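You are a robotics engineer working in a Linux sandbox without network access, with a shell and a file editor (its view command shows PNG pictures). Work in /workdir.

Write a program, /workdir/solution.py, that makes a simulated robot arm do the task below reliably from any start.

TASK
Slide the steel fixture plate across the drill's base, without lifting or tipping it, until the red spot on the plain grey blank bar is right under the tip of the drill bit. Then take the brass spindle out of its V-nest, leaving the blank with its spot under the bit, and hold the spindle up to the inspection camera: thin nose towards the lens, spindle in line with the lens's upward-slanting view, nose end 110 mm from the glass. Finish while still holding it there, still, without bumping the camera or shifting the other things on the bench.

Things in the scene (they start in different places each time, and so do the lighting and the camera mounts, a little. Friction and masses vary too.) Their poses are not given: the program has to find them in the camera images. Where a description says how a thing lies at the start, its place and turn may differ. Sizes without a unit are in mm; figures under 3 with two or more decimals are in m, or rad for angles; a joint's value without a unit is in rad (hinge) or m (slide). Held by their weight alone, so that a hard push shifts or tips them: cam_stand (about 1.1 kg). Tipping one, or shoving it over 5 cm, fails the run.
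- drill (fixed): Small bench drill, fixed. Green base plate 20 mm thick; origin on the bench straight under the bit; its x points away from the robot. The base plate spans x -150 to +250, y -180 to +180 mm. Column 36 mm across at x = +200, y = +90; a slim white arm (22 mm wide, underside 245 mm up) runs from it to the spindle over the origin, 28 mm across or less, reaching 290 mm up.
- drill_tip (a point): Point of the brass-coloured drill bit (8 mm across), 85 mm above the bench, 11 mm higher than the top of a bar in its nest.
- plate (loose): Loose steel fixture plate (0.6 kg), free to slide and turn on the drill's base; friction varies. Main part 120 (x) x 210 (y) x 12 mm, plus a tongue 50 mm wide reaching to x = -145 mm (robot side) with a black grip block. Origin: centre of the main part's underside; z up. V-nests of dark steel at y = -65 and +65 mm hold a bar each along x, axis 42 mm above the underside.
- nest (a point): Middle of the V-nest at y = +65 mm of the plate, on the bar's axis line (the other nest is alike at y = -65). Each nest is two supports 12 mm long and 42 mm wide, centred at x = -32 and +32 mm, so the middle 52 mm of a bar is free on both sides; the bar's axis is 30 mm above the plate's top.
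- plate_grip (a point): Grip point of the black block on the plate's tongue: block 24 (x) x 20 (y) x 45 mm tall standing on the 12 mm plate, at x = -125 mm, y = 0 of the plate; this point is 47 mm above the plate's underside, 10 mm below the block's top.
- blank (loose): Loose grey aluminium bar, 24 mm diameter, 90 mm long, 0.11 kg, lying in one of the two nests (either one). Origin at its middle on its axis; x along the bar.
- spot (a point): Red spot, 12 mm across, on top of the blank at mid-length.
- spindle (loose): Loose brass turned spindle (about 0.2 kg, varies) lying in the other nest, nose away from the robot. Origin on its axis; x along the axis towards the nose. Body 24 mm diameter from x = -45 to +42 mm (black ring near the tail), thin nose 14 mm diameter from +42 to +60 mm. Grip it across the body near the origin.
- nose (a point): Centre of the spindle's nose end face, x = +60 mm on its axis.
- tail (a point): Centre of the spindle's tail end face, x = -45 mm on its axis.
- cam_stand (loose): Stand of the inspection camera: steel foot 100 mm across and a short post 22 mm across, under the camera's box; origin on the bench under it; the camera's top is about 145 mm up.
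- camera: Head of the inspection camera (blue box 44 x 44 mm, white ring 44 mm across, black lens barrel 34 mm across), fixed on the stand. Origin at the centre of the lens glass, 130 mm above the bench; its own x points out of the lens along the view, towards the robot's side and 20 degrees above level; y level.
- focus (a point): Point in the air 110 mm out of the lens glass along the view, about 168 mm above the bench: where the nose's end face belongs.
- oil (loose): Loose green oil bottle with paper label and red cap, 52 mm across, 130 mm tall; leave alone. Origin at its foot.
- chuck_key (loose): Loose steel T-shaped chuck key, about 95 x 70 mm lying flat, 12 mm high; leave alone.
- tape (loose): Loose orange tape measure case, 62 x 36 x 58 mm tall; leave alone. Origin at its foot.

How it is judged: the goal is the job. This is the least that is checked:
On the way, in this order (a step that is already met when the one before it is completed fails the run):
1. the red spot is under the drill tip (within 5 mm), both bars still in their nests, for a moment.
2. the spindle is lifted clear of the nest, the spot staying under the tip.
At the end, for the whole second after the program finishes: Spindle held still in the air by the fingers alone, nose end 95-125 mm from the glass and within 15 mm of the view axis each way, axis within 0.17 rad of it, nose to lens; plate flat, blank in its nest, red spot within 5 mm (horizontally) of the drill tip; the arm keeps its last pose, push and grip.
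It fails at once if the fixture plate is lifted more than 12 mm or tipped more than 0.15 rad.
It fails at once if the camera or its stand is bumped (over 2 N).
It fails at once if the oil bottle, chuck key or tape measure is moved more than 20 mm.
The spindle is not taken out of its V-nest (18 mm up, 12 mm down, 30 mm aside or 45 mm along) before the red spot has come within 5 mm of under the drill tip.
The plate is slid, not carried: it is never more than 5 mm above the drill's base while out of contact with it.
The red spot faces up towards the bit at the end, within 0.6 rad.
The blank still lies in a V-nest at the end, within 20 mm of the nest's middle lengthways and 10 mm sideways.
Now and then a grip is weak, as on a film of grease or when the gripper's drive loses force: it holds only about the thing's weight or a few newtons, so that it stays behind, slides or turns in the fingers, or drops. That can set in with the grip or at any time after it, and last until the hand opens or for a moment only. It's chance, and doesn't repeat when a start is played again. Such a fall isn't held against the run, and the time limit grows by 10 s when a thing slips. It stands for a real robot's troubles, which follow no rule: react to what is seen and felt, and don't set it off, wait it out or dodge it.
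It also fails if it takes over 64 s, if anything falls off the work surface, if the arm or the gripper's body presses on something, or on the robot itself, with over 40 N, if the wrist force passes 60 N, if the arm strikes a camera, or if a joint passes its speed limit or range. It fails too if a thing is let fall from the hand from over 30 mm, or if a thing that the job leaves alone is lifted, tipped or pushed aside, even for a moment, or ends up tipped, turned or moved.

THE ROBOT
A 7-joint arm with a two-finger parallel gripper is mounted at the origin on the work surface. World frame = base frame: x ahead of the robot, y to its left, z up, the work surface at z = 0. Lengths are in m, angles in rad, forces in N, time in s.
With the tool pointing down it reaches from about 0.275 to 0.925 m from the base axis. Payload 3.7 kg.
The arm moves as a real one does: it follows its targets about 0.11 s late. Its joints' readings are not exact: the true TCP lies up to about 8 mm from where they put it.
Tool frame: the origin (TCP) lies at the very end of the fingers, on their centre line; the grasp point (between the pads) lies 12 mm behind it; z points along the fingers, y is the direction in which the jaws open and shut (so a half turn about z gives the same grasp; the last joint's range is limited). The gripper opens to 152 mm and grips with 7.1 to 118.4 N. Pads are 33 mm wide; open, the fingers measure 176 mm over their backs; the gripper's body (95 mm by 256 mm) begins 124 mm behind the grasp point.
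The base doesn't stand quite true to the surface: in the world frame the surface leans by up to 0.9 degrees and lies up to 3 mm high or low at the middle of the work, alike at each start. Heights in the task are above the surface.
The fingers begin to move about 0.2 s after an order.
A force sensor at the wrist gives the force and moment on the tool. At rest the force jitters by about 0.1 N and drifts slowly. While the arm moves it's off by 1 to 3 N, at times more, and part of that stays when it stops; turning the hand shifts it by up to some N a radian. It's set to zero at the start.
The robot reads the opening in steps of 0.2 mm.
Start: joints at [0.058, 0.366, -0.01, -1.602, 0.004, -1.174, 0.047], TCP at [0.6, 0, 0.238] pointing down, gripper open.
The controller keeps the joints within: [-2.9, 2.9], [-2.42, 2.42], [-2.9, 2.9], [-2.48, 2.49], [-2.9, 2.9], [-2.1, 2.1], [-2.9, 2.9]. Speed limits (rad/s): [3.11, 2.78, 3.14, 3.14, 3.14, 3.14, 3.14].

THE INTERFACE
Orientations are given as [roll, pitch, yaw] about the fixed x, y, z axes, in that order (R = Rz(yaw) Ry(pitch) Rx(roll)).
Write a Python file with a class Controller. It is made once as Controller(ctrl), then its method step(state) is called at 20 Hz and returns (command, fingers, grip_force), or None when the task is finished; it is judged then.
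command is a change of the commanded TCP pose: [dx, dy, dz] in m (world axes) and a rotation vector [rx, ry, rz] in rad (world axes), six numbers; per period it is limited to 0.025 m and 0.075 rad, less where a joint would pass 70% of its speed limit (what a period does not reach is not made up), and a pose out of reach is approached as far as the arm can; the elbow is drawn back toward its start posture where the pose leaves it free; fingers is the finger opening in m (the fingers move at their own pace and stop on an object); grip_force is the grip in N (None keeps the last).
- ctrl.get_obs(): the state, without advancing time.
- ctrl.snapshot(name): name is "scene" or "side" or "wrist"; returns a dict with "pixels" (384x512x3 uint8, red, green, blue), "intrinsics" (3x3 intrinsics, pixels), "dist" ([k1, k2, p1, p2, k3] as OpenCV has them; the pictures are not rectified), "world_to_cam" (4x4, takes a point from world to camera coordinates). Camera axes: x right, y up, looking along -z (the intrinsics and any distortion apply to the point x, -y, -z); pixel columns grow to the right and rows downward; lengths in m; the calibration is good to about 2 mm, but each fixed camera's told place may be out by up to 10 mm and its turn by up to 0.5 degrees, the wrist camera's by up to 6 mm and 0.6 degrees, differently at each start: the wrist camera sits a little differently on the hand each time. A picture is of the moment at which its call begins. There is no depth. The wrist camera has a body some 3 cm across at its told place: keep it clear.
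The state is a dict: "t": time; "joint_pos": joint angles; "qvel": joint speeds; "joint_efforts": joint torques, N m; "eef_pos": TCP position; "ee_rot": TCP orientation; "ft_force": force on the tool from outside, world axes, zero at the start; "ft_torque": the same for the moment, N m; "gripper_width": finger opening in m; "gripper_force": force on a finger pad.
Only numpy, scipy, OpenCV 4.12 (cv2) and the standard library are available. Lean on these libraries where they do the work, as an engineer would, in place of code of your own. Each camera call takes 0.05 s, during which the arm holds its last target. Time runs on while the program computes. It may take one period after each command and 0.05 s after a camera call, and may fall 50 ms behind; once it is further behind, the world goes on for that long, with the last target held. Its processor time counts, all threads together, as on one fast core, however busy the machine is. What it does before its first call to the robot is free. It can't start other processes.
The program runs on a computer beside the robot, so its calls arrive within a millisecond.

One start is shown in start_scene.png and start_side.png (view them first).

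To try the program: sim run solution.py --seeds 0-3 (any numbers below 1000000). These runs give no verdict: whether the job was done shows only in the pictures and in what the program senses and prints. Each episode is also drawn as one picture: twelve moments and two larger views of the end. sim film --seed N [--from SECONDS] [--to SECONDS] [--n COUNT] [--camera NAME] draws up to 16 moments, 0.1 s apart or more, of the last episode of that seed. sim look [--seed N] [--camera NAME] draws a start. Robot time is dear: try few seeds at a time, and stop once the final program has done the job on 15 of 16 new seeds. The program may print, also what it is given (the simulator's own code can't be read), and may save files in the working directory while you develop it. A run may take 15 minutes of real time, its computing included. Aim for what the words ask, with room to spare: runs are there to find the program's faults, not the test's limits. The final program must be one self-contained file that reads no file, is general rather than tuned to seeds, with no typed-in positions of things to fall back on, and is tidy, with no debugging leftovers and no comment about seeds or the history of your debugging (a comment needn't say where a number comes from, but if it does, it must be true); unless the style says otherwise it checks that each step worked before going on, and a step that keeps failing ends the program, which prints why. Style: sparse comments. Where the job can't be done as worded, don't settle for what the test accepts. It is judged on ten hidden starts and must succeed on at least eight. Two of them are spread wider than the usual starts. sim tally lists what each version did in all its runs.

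View /workdir/start_scene.png

View /workdir/start_side.png

```bash
cd /workdir; ls -la; sim --help; sim run --help; sim look --help; sim film --help; nproc; python3 -V; python3 -c "import matplotlib"
```

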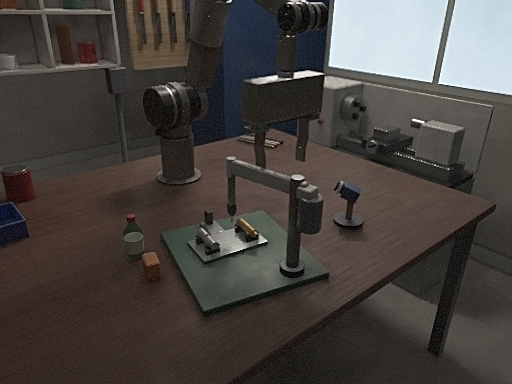

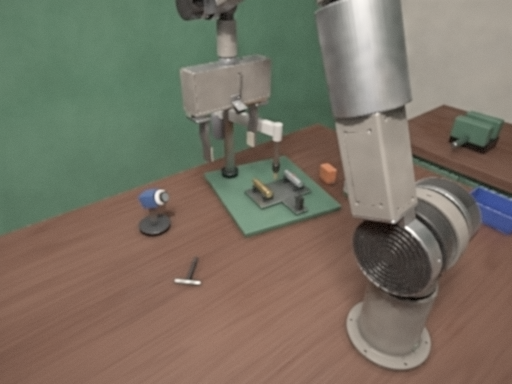

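```text
total 536
drwxr-xr-x  3 agent agent   4096 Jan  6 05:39 .
drwxr-xr-x 23 root  root    4096 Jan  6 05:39 ..
drwxr-xr-x  2 agent agent   4096 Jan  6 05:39 pics
-rw-r--r--  1 agent agent 296651 Jan  1  1970 start_scene.png
-rw-r--r--  1 agent agent 236617 Jan  1  1970 start_side.png
usage: sim [-h] {run,look,film,tally} ...

positional arguments:
  {run,look,film,tally}

options:
  -h, --help            show this help message and exit
usage: sim run [-h] [--seeds SEEDS] [--film] program

positional arguments:
  program

options:
  -h, --help     show this help message and exit
  --seeds SEEDS
  --film
usage: sim look [-h] [--seed SEED] [--camera CAMERA]

options:
  -h, --help       show this help message and exit
  --seed SEED
  --camera CAMERA
usage: sim film [-h] [--seed SEED] [--from START] [--to STOP] [--n N]
                [--camera CAMERA]

options:
  -h, --help       show this help message and exit
  --seed SEED
  --from START
  --to STOP
  --n N
  --camera CAMERA
4
Python 3.13.15
Traceback (most recent call last):
  File "<string>", line 1, in <module>
    import matplotlib
ModuleNotFoundError: No module named 'matplotlib'
```

```bash
cd /workdir; for s in 0 1 2 3 4 5; do sim look --seed $s; done; sim look --seed 0 --camera wrist; ls pics; sim tally
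```

```text
picture: /workdir/pics/look_1.png
picture: /workdir/pics/look_2.png
picture: /workdir/pics/look_3.png
picture: /workdir/pics/look_4.png
picture: /workdir/pics/look_5.png
picture: /workdir/pics/look_6.png
picture: /workdir/pics/look_7.png
look_1.png
look_2.png
look_3.png
look_4.png
look_5.png
look_6.png
look_7.png
no runs yet
```

```bash
cd /workdir; python3 -c "
import cv2,numpy as np
I=[cv2.imread(f'pics/look_{i}.png') for i in range(1,8)]
print([i.shape for i in I])
cv2.imwrite('m.png',np.vstack([np.hstack(I[:3]),np.hstack(I[3:6])]))"
```

View /workdir/m.png

View /workdir/pics/look_7.png

```text
[(384, 512, 3), (384, 512, 3), (384, 512, 3), (384, 512, 3), (384, 512, 3), (384, 512, 3), (384, 512, 3)]
```

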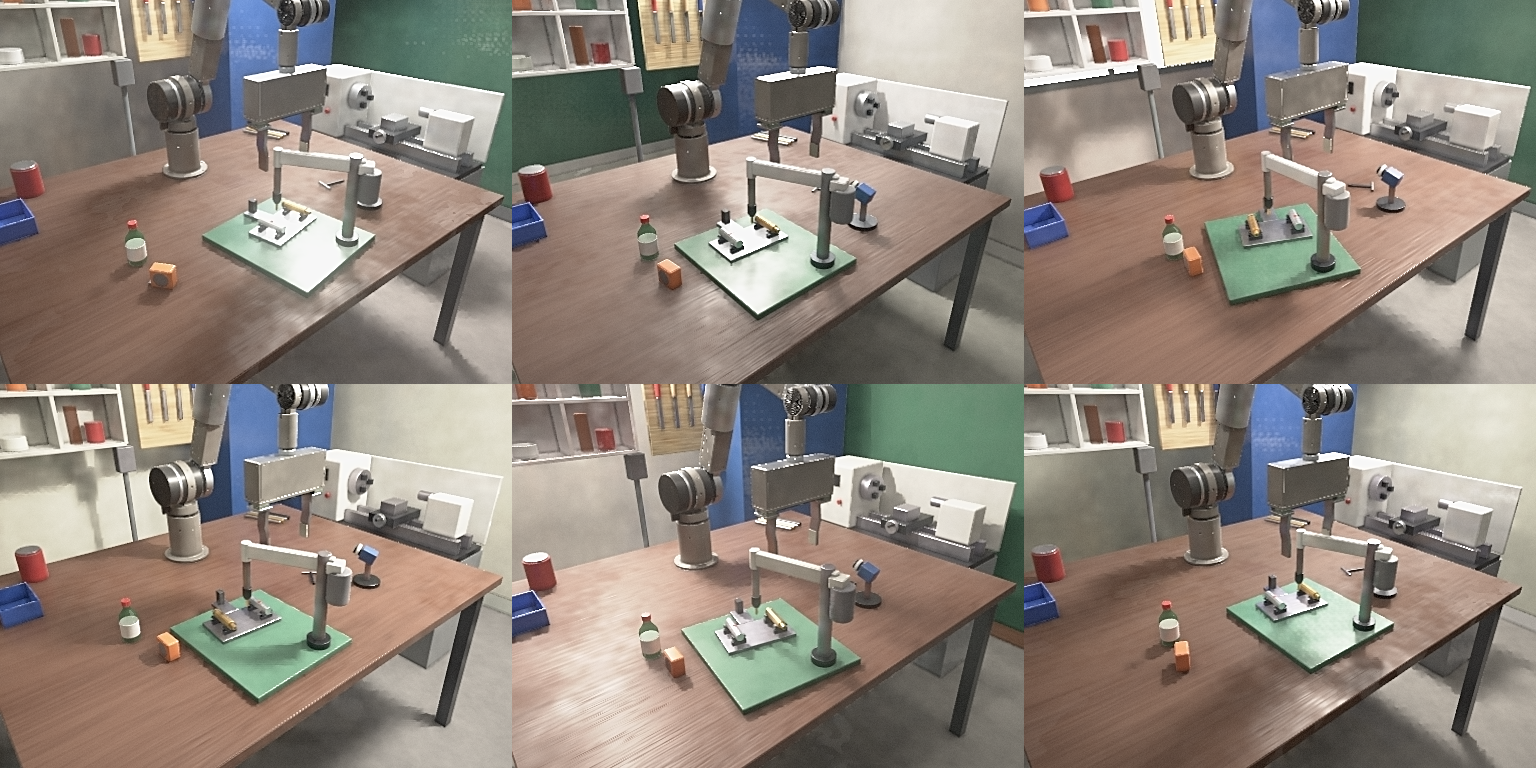

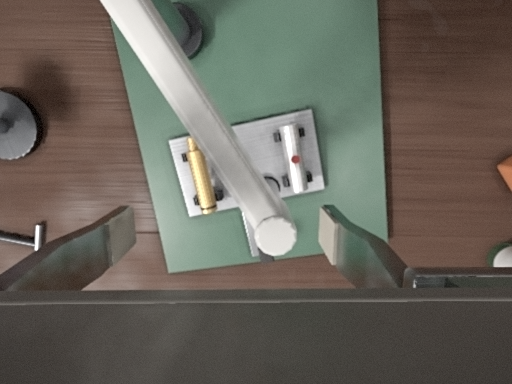

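```bash
cd /workdir; mkdir -p d; cat > probe.py <<'E'
import numpy as np,pickle,time
class Controller:
    def __init__(s,c):
        s.c=c
    def step(s,st):
        np.set_printoptions(precision=4,suppress=True)
        print(st)
        o={}
        for n in ('scene','side','wrist'):
            o[n]=s.c.snapshot(n); print(n,{k:v for k,v in o[n].items() if k!='pixels'}); print(np.linalg.inv(o[n]['world_to_cam']))
        pickle.dump((st,o),open('d/probe.pkl','wb'))
        return None
E
sim run probe.py --seeds 0; ls d pics
```

```text
seed 0: ran (1.45 s)
  peaks (forces smoothed over 0.04 s; joint_speed as a share of its limit): {'wrist_N': 0.01, 'joint_speed': 0.0}
  printed:
    {'t': 0.0, 'joint_pos': array([ 0.0578,  0.3669, -0.01  , -1.6026,  0.004 , -1.1737,  0.0468]), 'qvel': array([-0.002 , -0.0009, -0.0016, -0.0002,  0.0007,  0.0028,  0.0004]), 'joint_efforts': array([  0.6856, -67.259 ,  -2.1181,  28.4895,  -1.0579,  -0.0733,
             0.0038]), 'eef_pos': array([0.5995, 0.0001, 0.2378]), 'ee_rot': array([-3.1415,  0.0015,  0.0001]), 'ft_force': array([0., 0., 0.]), 'ft_torque': array([-0.0018, -0.0012, -0.0027]), 'gripper_force': 0.0, 'gripper_width': 0.152453}
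    scene {'intrinsics': array([[415.7188,   0.    , 258.9641],
           [  0.    , 415.7188, 191.3324],
           [  0.    ,   0.    ,   1.    ]]), 'dist': array([0.0325, 0.    , 0.    , 0.    , 0.    ]), 'world_to_cam': array([[ 0.6445,  0.7646, -0.0013, -0.3151],
           [-0.3506,  0.297 ,  0.8882,  0.075 ],
           [ 0.6795, -0.572 ,  0.4595, -1.7597],
           [ 0.    ,  0.    ,  0.    ,  1.    ]])}
    [[ 0.6445 -0.3506  0.6795  1.425 ]
     [ 0.7646  0.297  -0.572  -0.7878]
     [-0.0013  0.8882  0.4595  0.7416]
     [ 0.      0.      0.      1.    ]]
    side {'intrinsics': array([[371.7543,   0.    , 255.8537],
           [  0.    , 371.7543, 190.5447],
           [  0.    ,   0.    ,   1.    ]]), 'dist': array([0.0284, 0.    , 0.    , 0.    , 0.    ]), 'world_to_cam': array([[-0.6235, -0.7816,  0.0198,  0.2983],
           [ 0.417 , -0.311 ,  0.854 , -0.3182],
           [-0.6613,  0.5407,  0.5199, -0.8461],
           [ 0.    ,  0.    ,  0.    ,  1.    ]])}
    [[-0.6235  0.417  -0.6613 -0.2409]
     [-0.7816 -0.311   0.5407  0.5917]
     [ 0.0198  0.854   0.5199  0.7058]
     [ 0.      0.      0.      1.    ]]
    wrist {'intrinsics': array([[304.8442,   0.    , 253.0457],
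           [  0.    , 304.8442, 190.0474],
           [  0.    ,   0.    ,   1.    ]]), 'dist': array([0.0071, 0.    , 0.    , 0.    , 0.    ]), 'world_to_cam': array([[-0.0004, -1.    ,  0.0001, -0.0217],
           [ 0.9751, -0.0004, -0.2217, -0.5557],
           [ 0.2217,  0.    ,  0.9751, -0.6196],
           [ 0.    ,  0.    ,  0.    ,  1.    ]])}
    [[-0.0004  0.9751  0.2217  0.6792]
     [-1.     -0.0004  0.     -0.0219]
     [ 0.0001 -0.2217  0.9751  0.481 ]
     [ 0.      0.      0.      1.    ]]
1 run
d:
probe.pkl

pics:
look_1.png
look_2.png
look_3.png
look_4.png
look_5.png
look_6.png
look_7.png
```

```bash
cd /workdir; cat > probe.py <<'E'
import numpy as np,pickle,time,glob
from scipy.spatial.transform import Rotation as Ro
def tool(yaw,pitch=0,roll=0):
    return Ro.from_euler('z',yaw)*Ro.from_euler('x',roll)*Ro.from_euler('y',-pitch)*Ro.from_euler('x',np.pi)
class Controller:
    def __init__(s,c):
        s.c=c; s.g=s.run(); s.log=[]; s.w=0.152
    def step(s,st):
        s.st=st
        return next(s.g,None)
    def snap(s,*names):
        for n in names:
            st=s.c.get_obs(); s.log.append((n,st,s.c.snapshot(n)))
    def move(s,p,R,T):
        p0,R0=s.p,s.R; n=int(T*20); rv=(R*R0.inv()).as_rotvec(); u0=0
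        for i in range(1,n+1):
            u=i/n; u=u*u*(3-2*u)
            yield np.r_[(np.array(p)-p0)*(u-u0),rv*(u-u0)],s.w,30
            u0=u
        s.p,s.R=np.array(p),R
        for i in range(7):
            yield np.zeros(6),s.w,30
            if s.v: print(round(s.st['t'],2),(s.st['eef_pos']-s.p).round(4),(Ro.from_euler('xyz',s.st['ee_rot'])*R.inv()).as_rotvec().round(4),s.st['ft_force'].round(2),round(s.st['gripper_width'],4))
    def run(s):
        k=len(glob.glob('d/a*.pkl')); s.v=k==0
        s.p=np.array(s.st['eef_pos']); s.R=Ro.from_euler('xyz',s.st['ee_rot'])
        s.snap('scene','side','wrist')
        yield from s.move([.6,0,.34],tool(0),.6); s.snap('wrist')
        yield from s.move([.5,0,.30],tool(0,.44),1); s.snap('wrist','scene','side'); s.w=.06
        yield from s.move([.6,.33,.32],tool(0.3,.3),1.3); s.snap('wrist')
        pickle.dump(s.log,open(f'd/a{k}.pkl','wb'))
E
sim run probe.py --seeds 0; sim run probe.py --seeds 1;  for s in 2 3 4 5; do sim run probe.py --seeds $s; done; ls d
cat > mont.py <<'E'
import cv2,numpy as np
def mont(I,n,f='m.png'):
    I=list(I)
    while len(I)%n: I.append(np.zeros_like(I[0]))
    cv2.imwrite(f,np.vstack([np.hstack(I[i:i+n]) for i in range(0,len(I),n)])[...,::-1])
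E
python3 -c "
import pickle;from mont import *
for j,ks in enumerate([(0,1,2),(3,4,5)]):
  mont([l[2]['pixels'] for k in ks for l in pickle.load(open(f'd/a{k}.pkl','rb')) if l[0]=='wrist'],4,f'm{j}.png')"
```

View /workdir/m0.png

View /workdir/m1.png

```text
seed 0: ran (5.65 s)
  peaks (forces smoothed over 0.04 s; joint_speed as a share of its limit): {'wrist_N': 3.04, 'joint_speed': 0.32}
  printed:
    0.8 [ 0.0013  0.0027 -0.0029] [ 0.0033 -0.0043  0.0022] [-0.44  0.16  1.94] 0.152
    0.85 [ 0.0013  0.0022 -0.0003] [ 0.0023 -0.0043  0.0021] [ 0.2  -0.47  1.76] 0.152
    0.9 [0.0009 0.0019 0.0002] [ 0.0018 -0.003   0.0019] [ 0.01 -0.06  0.11] 0.152
    0.95 [0.0005 0.0016 0.0002] [ 0.0015 -0.0019  0.0016] [-0.15 -0.24 -0.14] 0.152
    1.0 [0.0004 0.0012 0.0002] [ 0.0012 -0.0014  0.0013] [ 0.12  0.16 -0.41] 0.152
    1.05 [0.0003 0.0009 0.0002] [ 0.0009 -0.0012  0.001 ] [ 0.04  0.09 -0.22] 0.152
    1.1 [0.0003 0.0006 0.0002] [ 0.0007 -0.001   0.0007] [ 0.07  0.07 -0.26] 0.152
    2.2 [ 0.003  -0.0011  0.0064] [ 0.      0.0012 -0.0027] [-2.34  0.   -0.11] 0.152
    2.25 [ 0.0022 -0.001   0.0058] [ 0.0001 -0.0036 -0.0025] [-1.13  0.28  0.4 ] 0.152
    2.3 [ 0.0022 -0.0011  0.0051] [ 0.0001 -0.0052 -0.0026] [-0.22  0.61 -0.75] 0.152
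    2.35 [ 0.0022 -0.0011  0.0048] [ 0.0003 -0.0062 -0.0027] [ 0.05  0.08 -0.28] 0.152
    2.4 [ 0.0021 -0.0011  0.0046] [ 0.0004 -0.0067 -0.0025] [ 0.    0.15 -0.24] 0.152
    2.45 [ 0.0019 -0.0009  0.0043] [ 0.0005 -0.0067 -0.0022] [-0.08  0.36 -0.12] 0.152
    2.5 [ 0.0016 -0.0007  0.004 ] [ 0.0006 -0.0065 -0.0017] [-0.18  0.03 -0.08] 0.152
    4.0 [-0.0015 -0.0015 -0.0042] [-0.0005  0.0011 -0.0002] [-0.19  1.51 -0.39] 0.0601
    4.05 [-0.0014  0.0017 -0.0035] [-0.0005  0.0017  0.0031] [ 0.27  0.79 -0.25] 0.0601
    4.1 [-0.0015  0.0033 -0.0024] [-0.0003  0.0009  0.005 ] [-0.82  0.81  0.38] 0.0601
    4.15 [-0.0012  0.0031 -0.0015] [-0.001  -0.0002  0.0054] [-0.61  0.54 -0.21] 0.0601
    4.2 [-0.0006  0.0019 -0.0008] [-0.0022 -0.0015  0.0048] [-0.26  0.05  0.22] 0.0601
    4.25 [ 0.0002  0.0005 -0.0001] [-0.0034 -0.0029  0.0037] [-0.29 -0.41  0.31] 0.0601
    4.3 [ 0.001  -0.0007  0.0006] [-0.0044 -0.0044  0.0029] [ 0.01 -0.45  0.14] 0.0601
seed 0 drawn, picture: /workdir/pics/film_2_0.png
1 run
seed 1: ran (5.65 s)
  peaks (forces smoothed over 0.04 s; joint_speed as a share of its limit): {'wrist_N': 3.04, 'joint_speed': 0.32}
seed 1 drawn, picture: /workdir/pics/film_3_1.png
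1 run
seed 2: ran (5.65 s)
  peaks (forces smoothed over 0.04 s; joint_speed as a share of its limit): {'wrist_N': 3.04, 'joint_speed': 0.32}
seed 2 drawn, picture: /workdir/pics/film_4_2.png
1 run
seed 3: ran (5.65 s)
  peaks (forces smoothed over 0.04 s; joint_speed as a share of its limit): {'wrist_N': 3.04, 'joint_speed': 0.32}
seed 3 drawn, picture: /workdir/pics/film_5_3.png
1 run
seed 4: ran (5.65 s)
  peaks (forces smoothed over 0.04 s; joint_speed as a share of its limit): {'wrist_N': 3.04, 'joint_speed': 0.32}
seed 4 drawn, picture: /workdir/pics/film_6_4.png
1 run
seed 5: ran (5.65 s)
  peaks (forces smoothed over 0.04 s; joint_speed as a share of its limit): {'wrist_N': 3.03, 'joint_speed': 0.32}
seed 5 drawn, picture: /workdir/pics/film_7_5.png
1 run
a0.pkl
a1.pkl
a2.pkl
a3.pkl
a4.pkl
a5.pkl
probe.pkl
```

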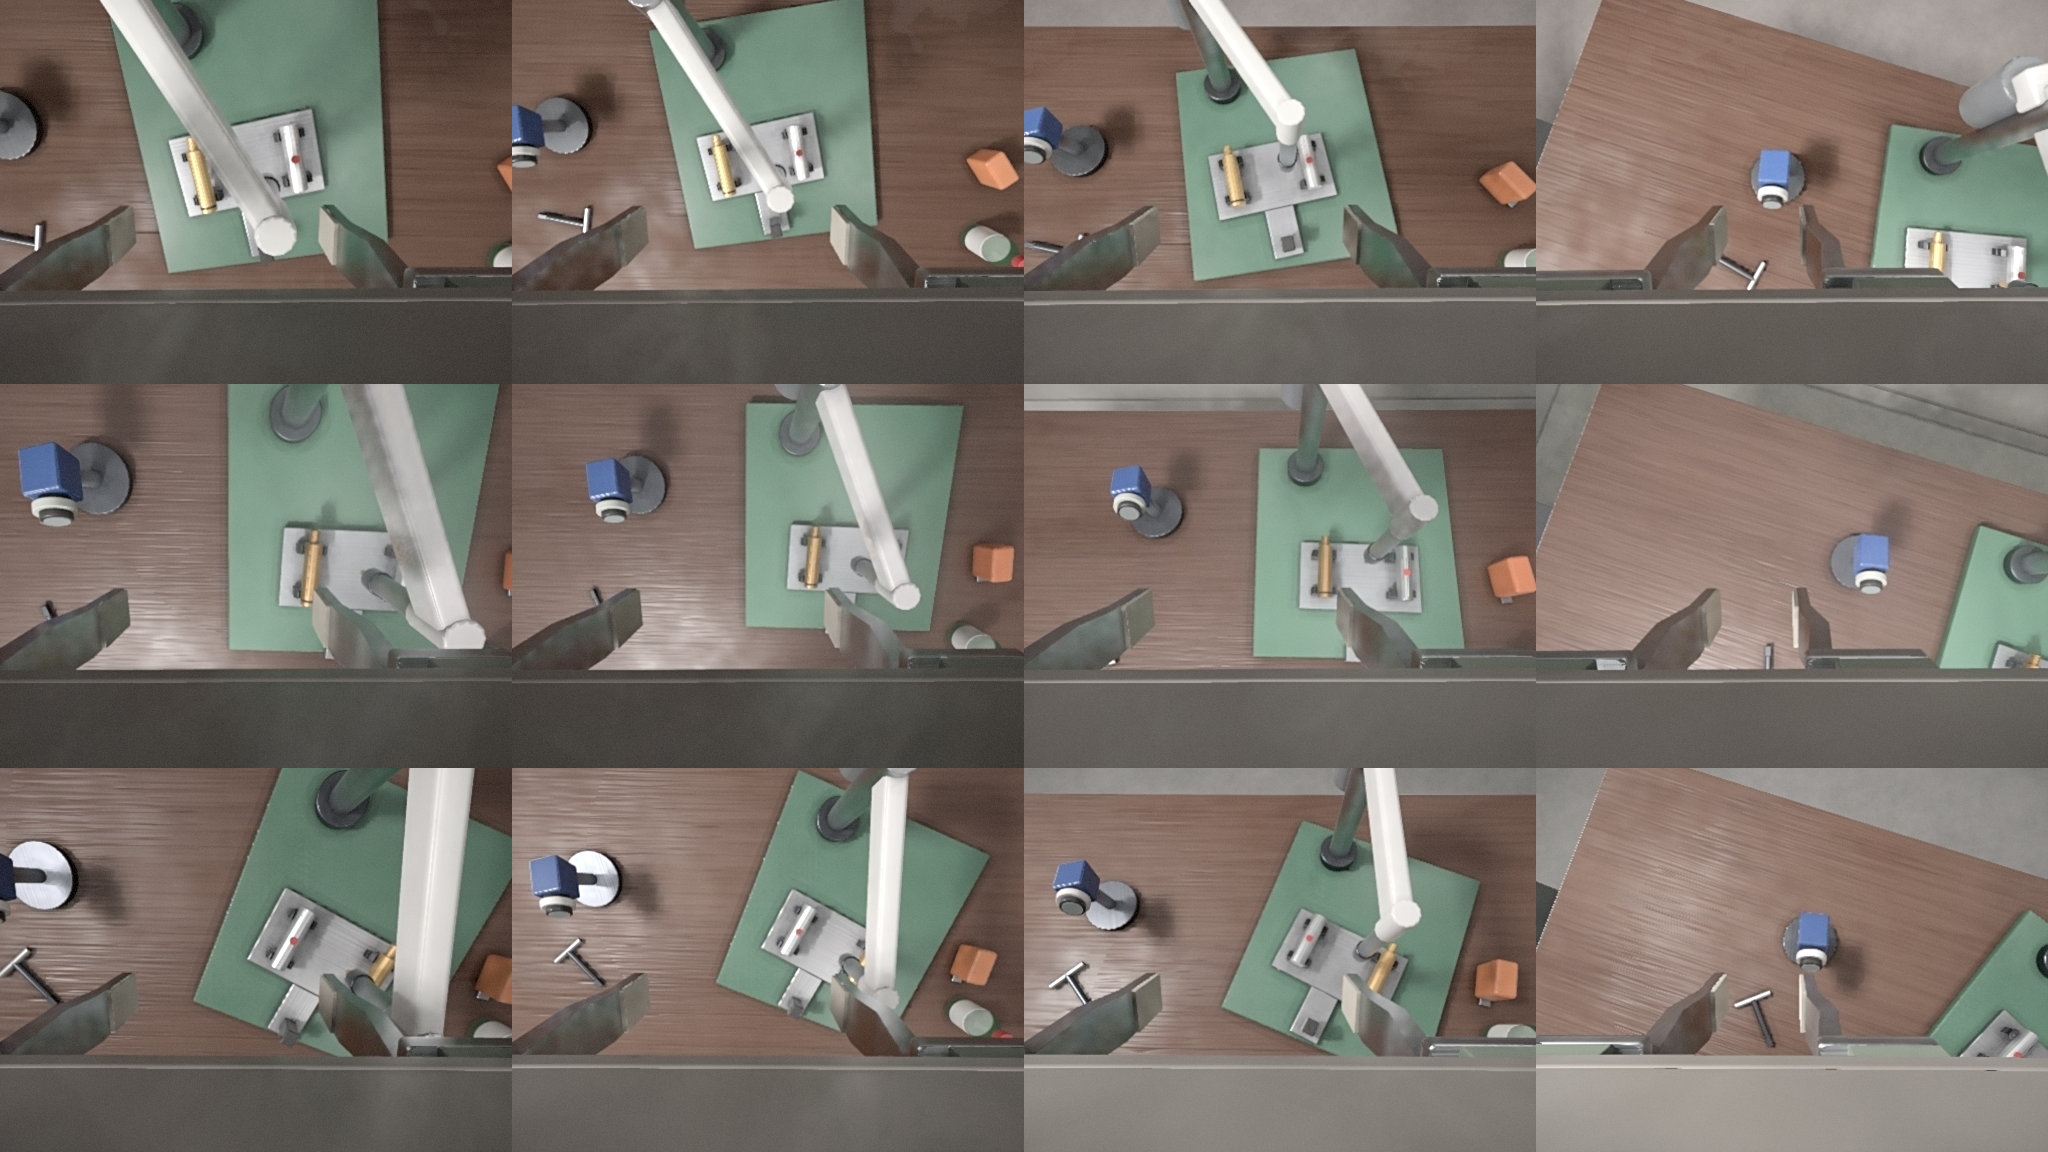

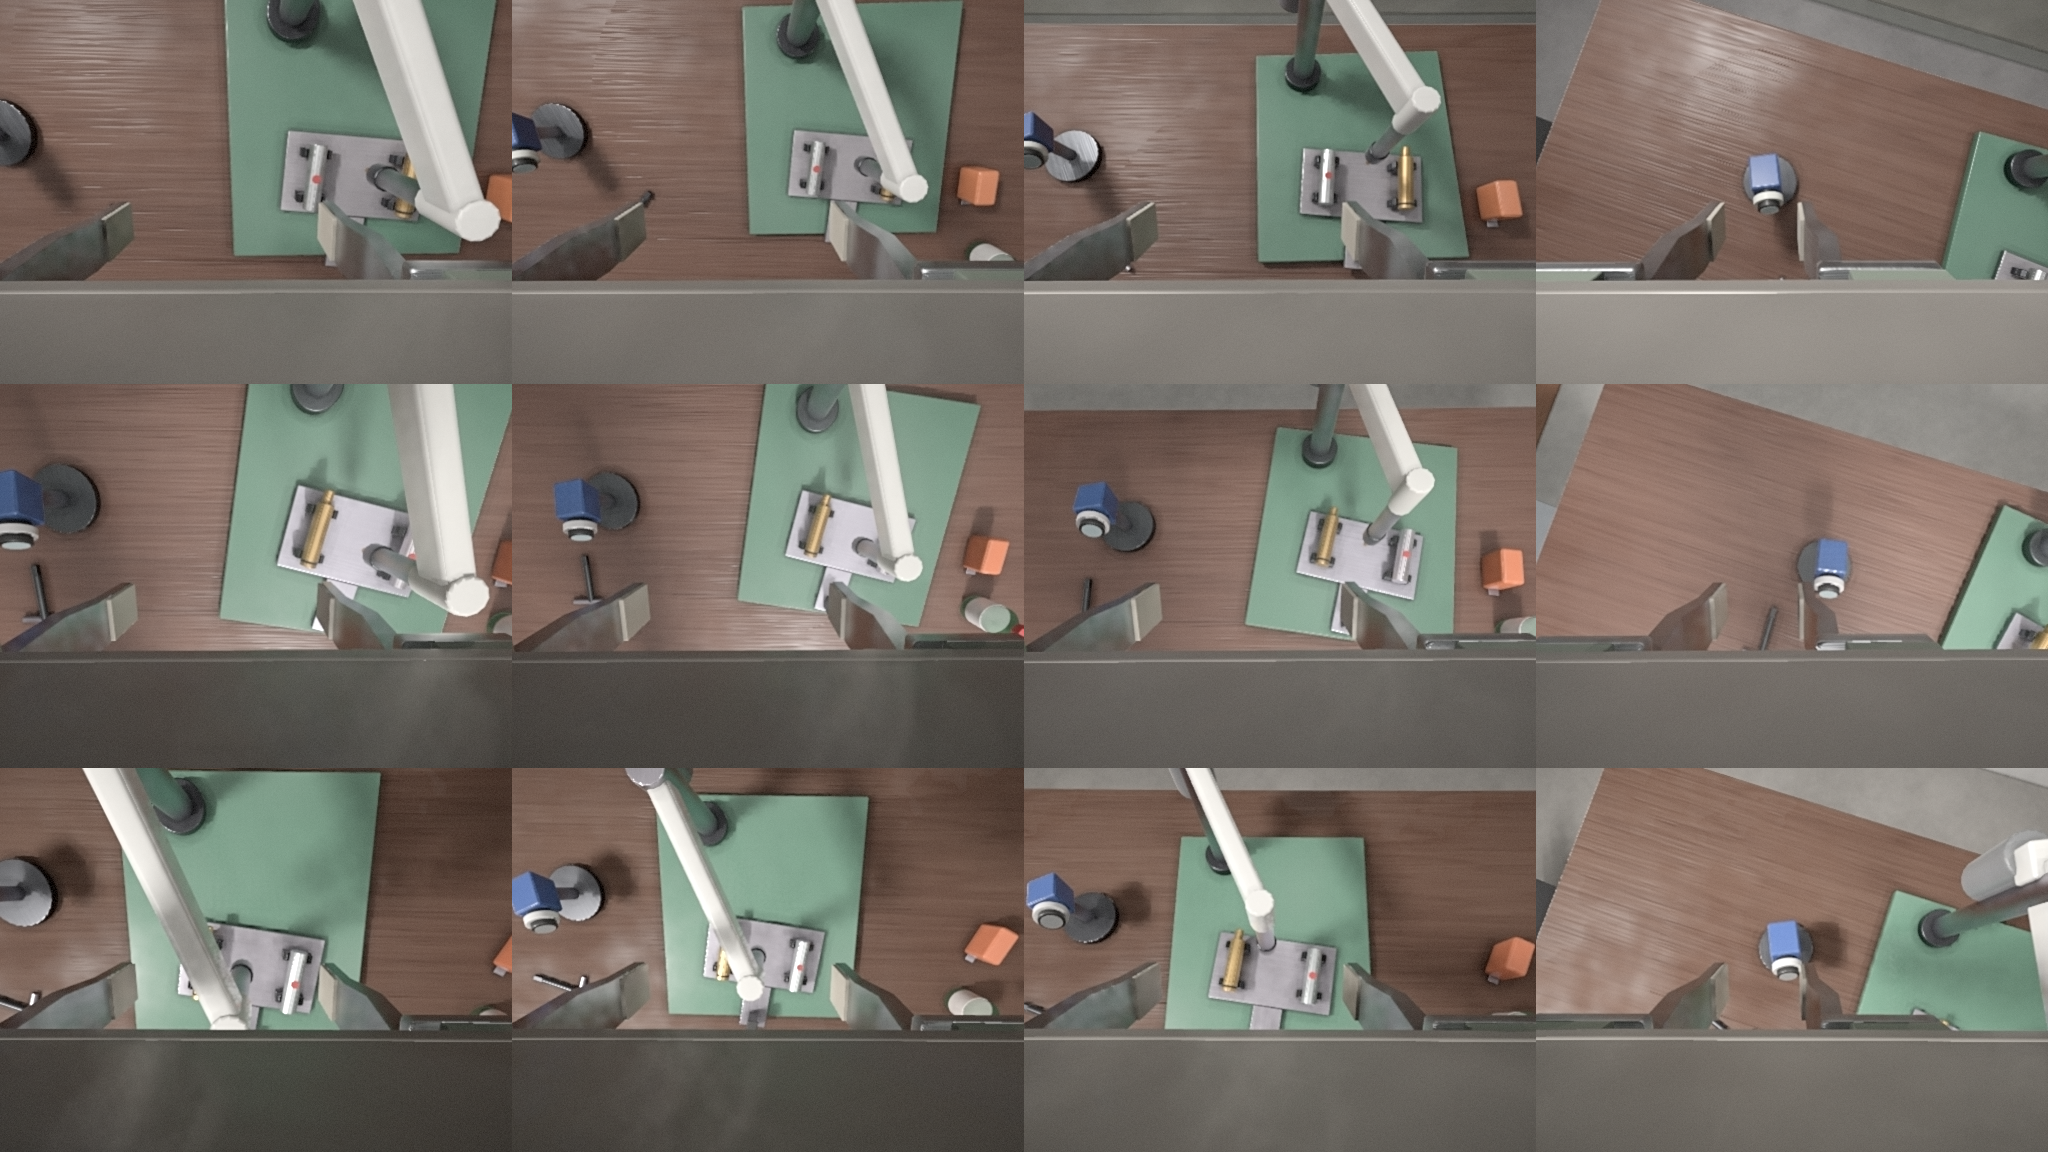

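```bash
cd /workdir; python3 -c "
import pickle;from mont import *
L=[[l for l in pickle.load(open(f'd/a{k}.pkl','rb')) if l[0]=='wrist'] for k in range(6)]
mont([cv2.resize(L[k][3][2]['pixels'][140:310,100:360],None,fx=3,fy=3,interpolation=cv2.INTER_CUBIC) for k in range(6)],2)
from scipy.spatial.transform import Rotation as Ro
np.set_printoptions(precision=4,suppress=True)
for k in range(6):
  for n,st,s in L[k][::3]:
    T=np.eye(4);T[:3,:3]=Ro.from_euler('xyz',st['ee_rot']).as_matrix();T[:3,3]=st['eef_pos']
    X=np.linalg.inv(T)@np.linalg.inv(s['world_to_cam']);print(k,X[:3,3],Ro.from_matrix(X[:3,:3]).as_euler('xyz'),s['intrinsics'][[0,0,1],[0,2,2]],s['dist'][0])
"
```

View /workdir/m.png

```text
0 [ 0.0794  0.022  -0.2433] [2.9196 0.0002 1.5712] [304.8442 253.0457 190.0474] 0.007069039250170406
0 [ 0.0794  0.022  -0.2433] [2.9196 0.0002 1.5712] [304.8442 253.0457 190.0474] 0.007069039250170406
1 [ 0.0794  0.022  -0.2434] [2.9196 0.0002 1.5712] [304.8442 253.0457 190.0474] 0.007069039250170406
1 [ 0.0794  0.022  -0.2434] [2.9196 0.0002 1.5712] [304.8442 253.0457 190.0474] 0.007069039250170406
2 [ 0.0793  0.022  -0.2434] [2.9196 0.0002 1.5712] [304.8442 253.0457 190.0474] 0.007069039250170406
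2 [ 0.0793  0.022  -0.2434] [2.9196 0.0002 1.5712] [304.8442 253.0457 190.0474] 0.007069039250170406
3 [ 0.0794  0.022  -0.2433] [2.9196 0.0002 1.5712] [304.8442 253.0457 190.0474] 0.007069039250170406
3 [ 0.0794  0.022  -0.2434] [2.9196 0.0002 1.5712] [304.8442 253.0457 190.0474] 0.007069039250170406
4 [ 0.0794  0.022  -0.2434] [2.9196 0.0002 1.5712] [304.8442 253.0457 190.0474] 0.007069039250170406
4 [ 0.0794  0.022  -0.2434] [2.9196 0.0002 1.5712] [304.8442 253.0457 190.0474] 0.007069039250170406
5 [ 0.0793  0.022  -0.2434] [2.9196 0.0002 1.5712] [304.8442 253.0457 190.0474] 0.007069039250170406
5 [ 0.0794  0.022  -0.2434] [2.9196 0.0002 1.5712] [304.8442 253.0457 190.0474] 0.007069039250170406
```

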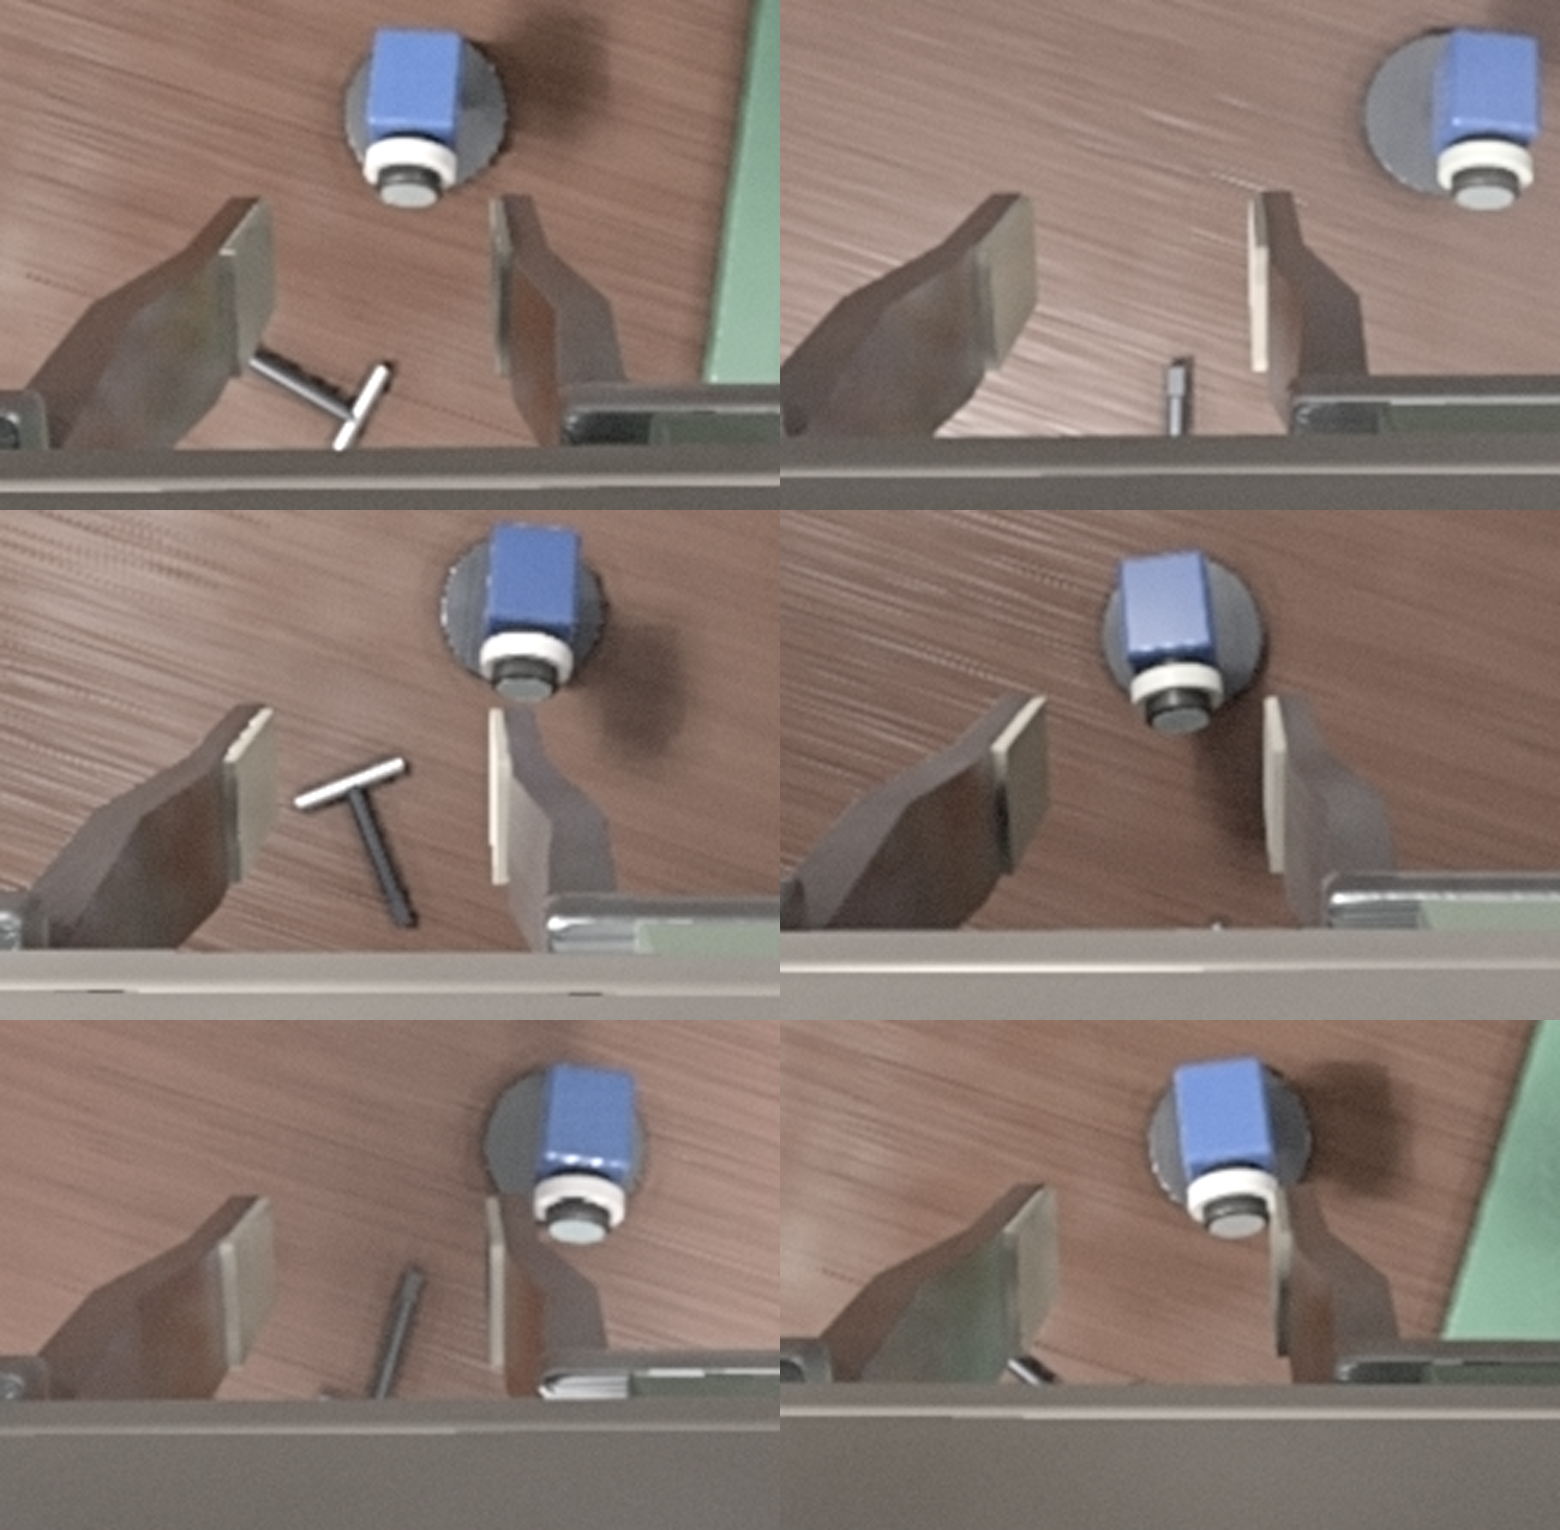

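```bash
cd /workdir; cat > core.py <<'E'
import cv2
import numpy as np
from scipy.optimize import least_squares
from scipy.spatial.transform import Rotation

cv2.setNumThreads(1)


def pose(xyz=(0, 0, 0), rpy=(0, 0, 0)):
    T = np.eye(4)
    T[:3, :3] = Rotation.from_euler("xyz", rpy).as_matrix()
    T[:3, 3] = xyz
    return T


def twist(v):
    T = np.eye(4)
    T[:3, :3] = Rotation.from_rotvec(v[3:]).as_matrix()
    T[:3, 3] = v[:3]
    return T


def apply(T, points):
    return np.asarray(points) @ T[:3, :3].T + T[:3, 3]


inv = np.linalg.inv


def heading(T):
    return np.arctan2(T[1, 0], T[0, 0])


def box(x, y, z):
    return np.array([(a, b, c) for a in x for b in y for c in z], float)


def rod(axis, span, radius, at=(0, 0)):
    a = np.linspace(0, 2 * np.pi, 32, endpoint=False)
    ring = np.c_[at[0] + radius * np.cos(a), at[1] + radius * np.sin(a)]
    return np.vstack([np.insert(ring, "xyz".index(axis), s, axis=1) for s in span])


def hand(xyz, yaw=0.0, pitch=0.0, roll=0.0):
    return pose(xyz, (0, 0, yaw)) @ pose(rpy=(roll, 0, 0)) @ pose(rpy=(np.pi, -pitch, 0))


BASE = box((-.15, .25), (-.18, .18), (0, .02))


class View:
    def __init__(self, shot):
        self.K = np.array(shot["intrinsics"])
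        self.rgb = cv2.undistort(shot["pixels"], self.K, np.array(shot["dist"])).astype(np.float32)
        self.T = np.diag([1., -1, -1, 1]) @ shot["world_to_cam"]
        r, g, b = cv2.split(self.rgb)
        s = r + g + b + 30
        self.ch = dict(green=(g - r) / s * 3, blue=(b - r) / s * 3, light=s / 500)

    def project(self, points):
        p = apply(self.T, points) @ self.K.T
        return p[..., :2] / np.maximum(p[..., 2:], 1e-3)

    def sample(self, name, uv):
        return cv2.remap(self.ch[name], uv.astype(np.float32), None, cv2.INTER_LINEAR)


def find_base(views):
    step = .008
    xs, ys = np.arange(.1, 1.25, step), np.arange(-.7, .7, step)
    grid = np.stack(np.meshgrid(xs, ys, [.02]), -1)[:, :, 0]
    top = sum(np.clip(v.sample("green", v.project(grid)) * 8, -1, 1) for v in views)
    best = (-np.inf,)
    a = np.arange(-40, 41) * step
    for yaw in np.arange(-.8, .81, .04):
        local = np.abs(np.stack(np.meshgrid(a, a), -1) @ pose(rpy=(0, 0, yaw))[:2, :2])
        out = np.maximum(local[..., 0] - .2, local[..., 1] - .18)
        shape = np.where(np.abs(out) < .045, -np.sign(out), 0).astype(np.float32)
        _, score, _, (i, j) = cv2.minMaxLoc(cv2.matchTemplate(top, shape, cv2.TM_CCORR))
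        best = max(best, (score / np.abs(shape).sum(), xs[i + 40], ys[j + 40], yaw))
    return pose((best[1], best[2], 0), (0, 0, best[3])) @ pose((-.05, 0, 0)), best[0]


def find_head(views):
    found = []
    for v in views:
        n, _, stats, centres = cv2.connectedComponentsWithStats((v.ch["blue"] > .3).astype(np.uint8))
        C = inv(v.T)
        for area, uv in zip(stats[1:, 4], centres[1:]):
            ray = C[:3, :3] @ inv(v.K) @ [*uv, 1]
            depth = (.11 - C[2, 3]) / ray[2]
            p = C[:3, 3] + depth * ray
            if .03 < np.sqrt(area) * depth / v.K[0, 0] < .08 and .3 < np.hypot(*p[:2]) < 1.1:
                found.append((p, depth))
    votes = lambda f: sum(np.linalg.norm(f[0] - q) < .05 for q, _ in found) - .1 * f[1]
    return max(found, key=votes)[0] if found else None
E
cat > t.py <<'E'
from core import *
import pickle,time
for k in range(6):
    L=pickle.load(open(f'd/a{k}.pkl','rb')); V=[View(L[i][2]) for i in (0,1,4)]
    t=time.time();D,s=find_base(V); print(D[:2,3].round(3),round(heading(D),2),s,find_head(V),time.time()-t)
E
python3 t.py
cat > p2.txt <<'E'
import pickle,glob
class Controller:
    def __init__(s,c):
        s.c=c; s.g=s.run(); s.log=[]; s.w=0.152
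    def step(s,st):
        s.st=st
        return next(s.g,None)
    def snap(s,n='wrist'):
        st=s.c.get_obs(); sh=s.c.snapshot(n); s.log.append((n,st,sh)); return View(sh)
    def move(s,G,T,w=7):
        n=int(T*20); rv=Rotation.from_matrix(G[:3,:3]@s.T[:3,:3].T).as_rotvec(); u0=0
        for i in range(1,n+1):
            u=i/n; u=u*u*(3-2*u)
            yield np.r_[(G[:3,3]-s.T[:3,3])*(u-u0),rv*(u-u0)],s.w,30
            u0=u
        s.T=G
        for i in range(w):
            yield np.zeros(6),s.w,30
    def run(s):
        k=len(glob.glob('d/b*.pkl'))
        s.T=pose(s.st['eef_pos'],s.st['ee_rot'])
        yield from s.move(hand([.6,0,.33]),.6,2)
        yield from s.move(hand([.45,0,.33],0,.4),1)
        V=[s.snap(n) for n in ('wrist','scene','side')]
        D,_=find_base(V); H=find_head(V)
        yield from s.move(D@hand([-.17,0,.24],0,.4),1); s.snap()
        yield from s.move(D@hand([-.16,0,.12],0,.45),1); s.snap()
        yield from s.move(D@hand([-.16,.06,.11],0,.6),.8); s.snap()
        yield from s.move(D@hand([-.2,.06,.2],0,.3),.7,0)
        a=np.arctan2(H[1],H[0])*.5
        F=pose((H[0],H[1],0),(0,0,a))
        yield from s.move(F@hand([-.17,0,.17],0,.6),1.3); s.snap()
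        yield from s.move(F@hand([-.11,0,.19],0,0),1); s.snap()
        pickle.dump(s.log,open(f'd/b{k}.pkl','wb'))
E
cat core.py p2.txt > probe.py
```

```text
[ 0.602 -0.026] 0.12 1.7640911 [0.67504701 0.34771714 0.11      ] 0.040640830993652344
[ 0.602 -0.164] 0.0 1.8560096 [0.72448    0.21454099 0.11      ] 0.0386044979095459
[ 0.581 -0.138] -0.36 2.1157506 [0.70532684 0.30161825 0.11      ] 0.03892064094543457
[ 0.626 -0.172] 0.0 2.2166398 [0.65626197 0.37697674 0.11      ] 0.039002180099487305
[ 0.611 -0.156] -0.16 2.0741506 [0.69218764 0.2657884  0.11      ] 0.03929328918457031
[ 0.586 -0.012] 0.0 1.9784442 [0.67987022 0.33803437 0.11      ] 0.03963589668273926
```

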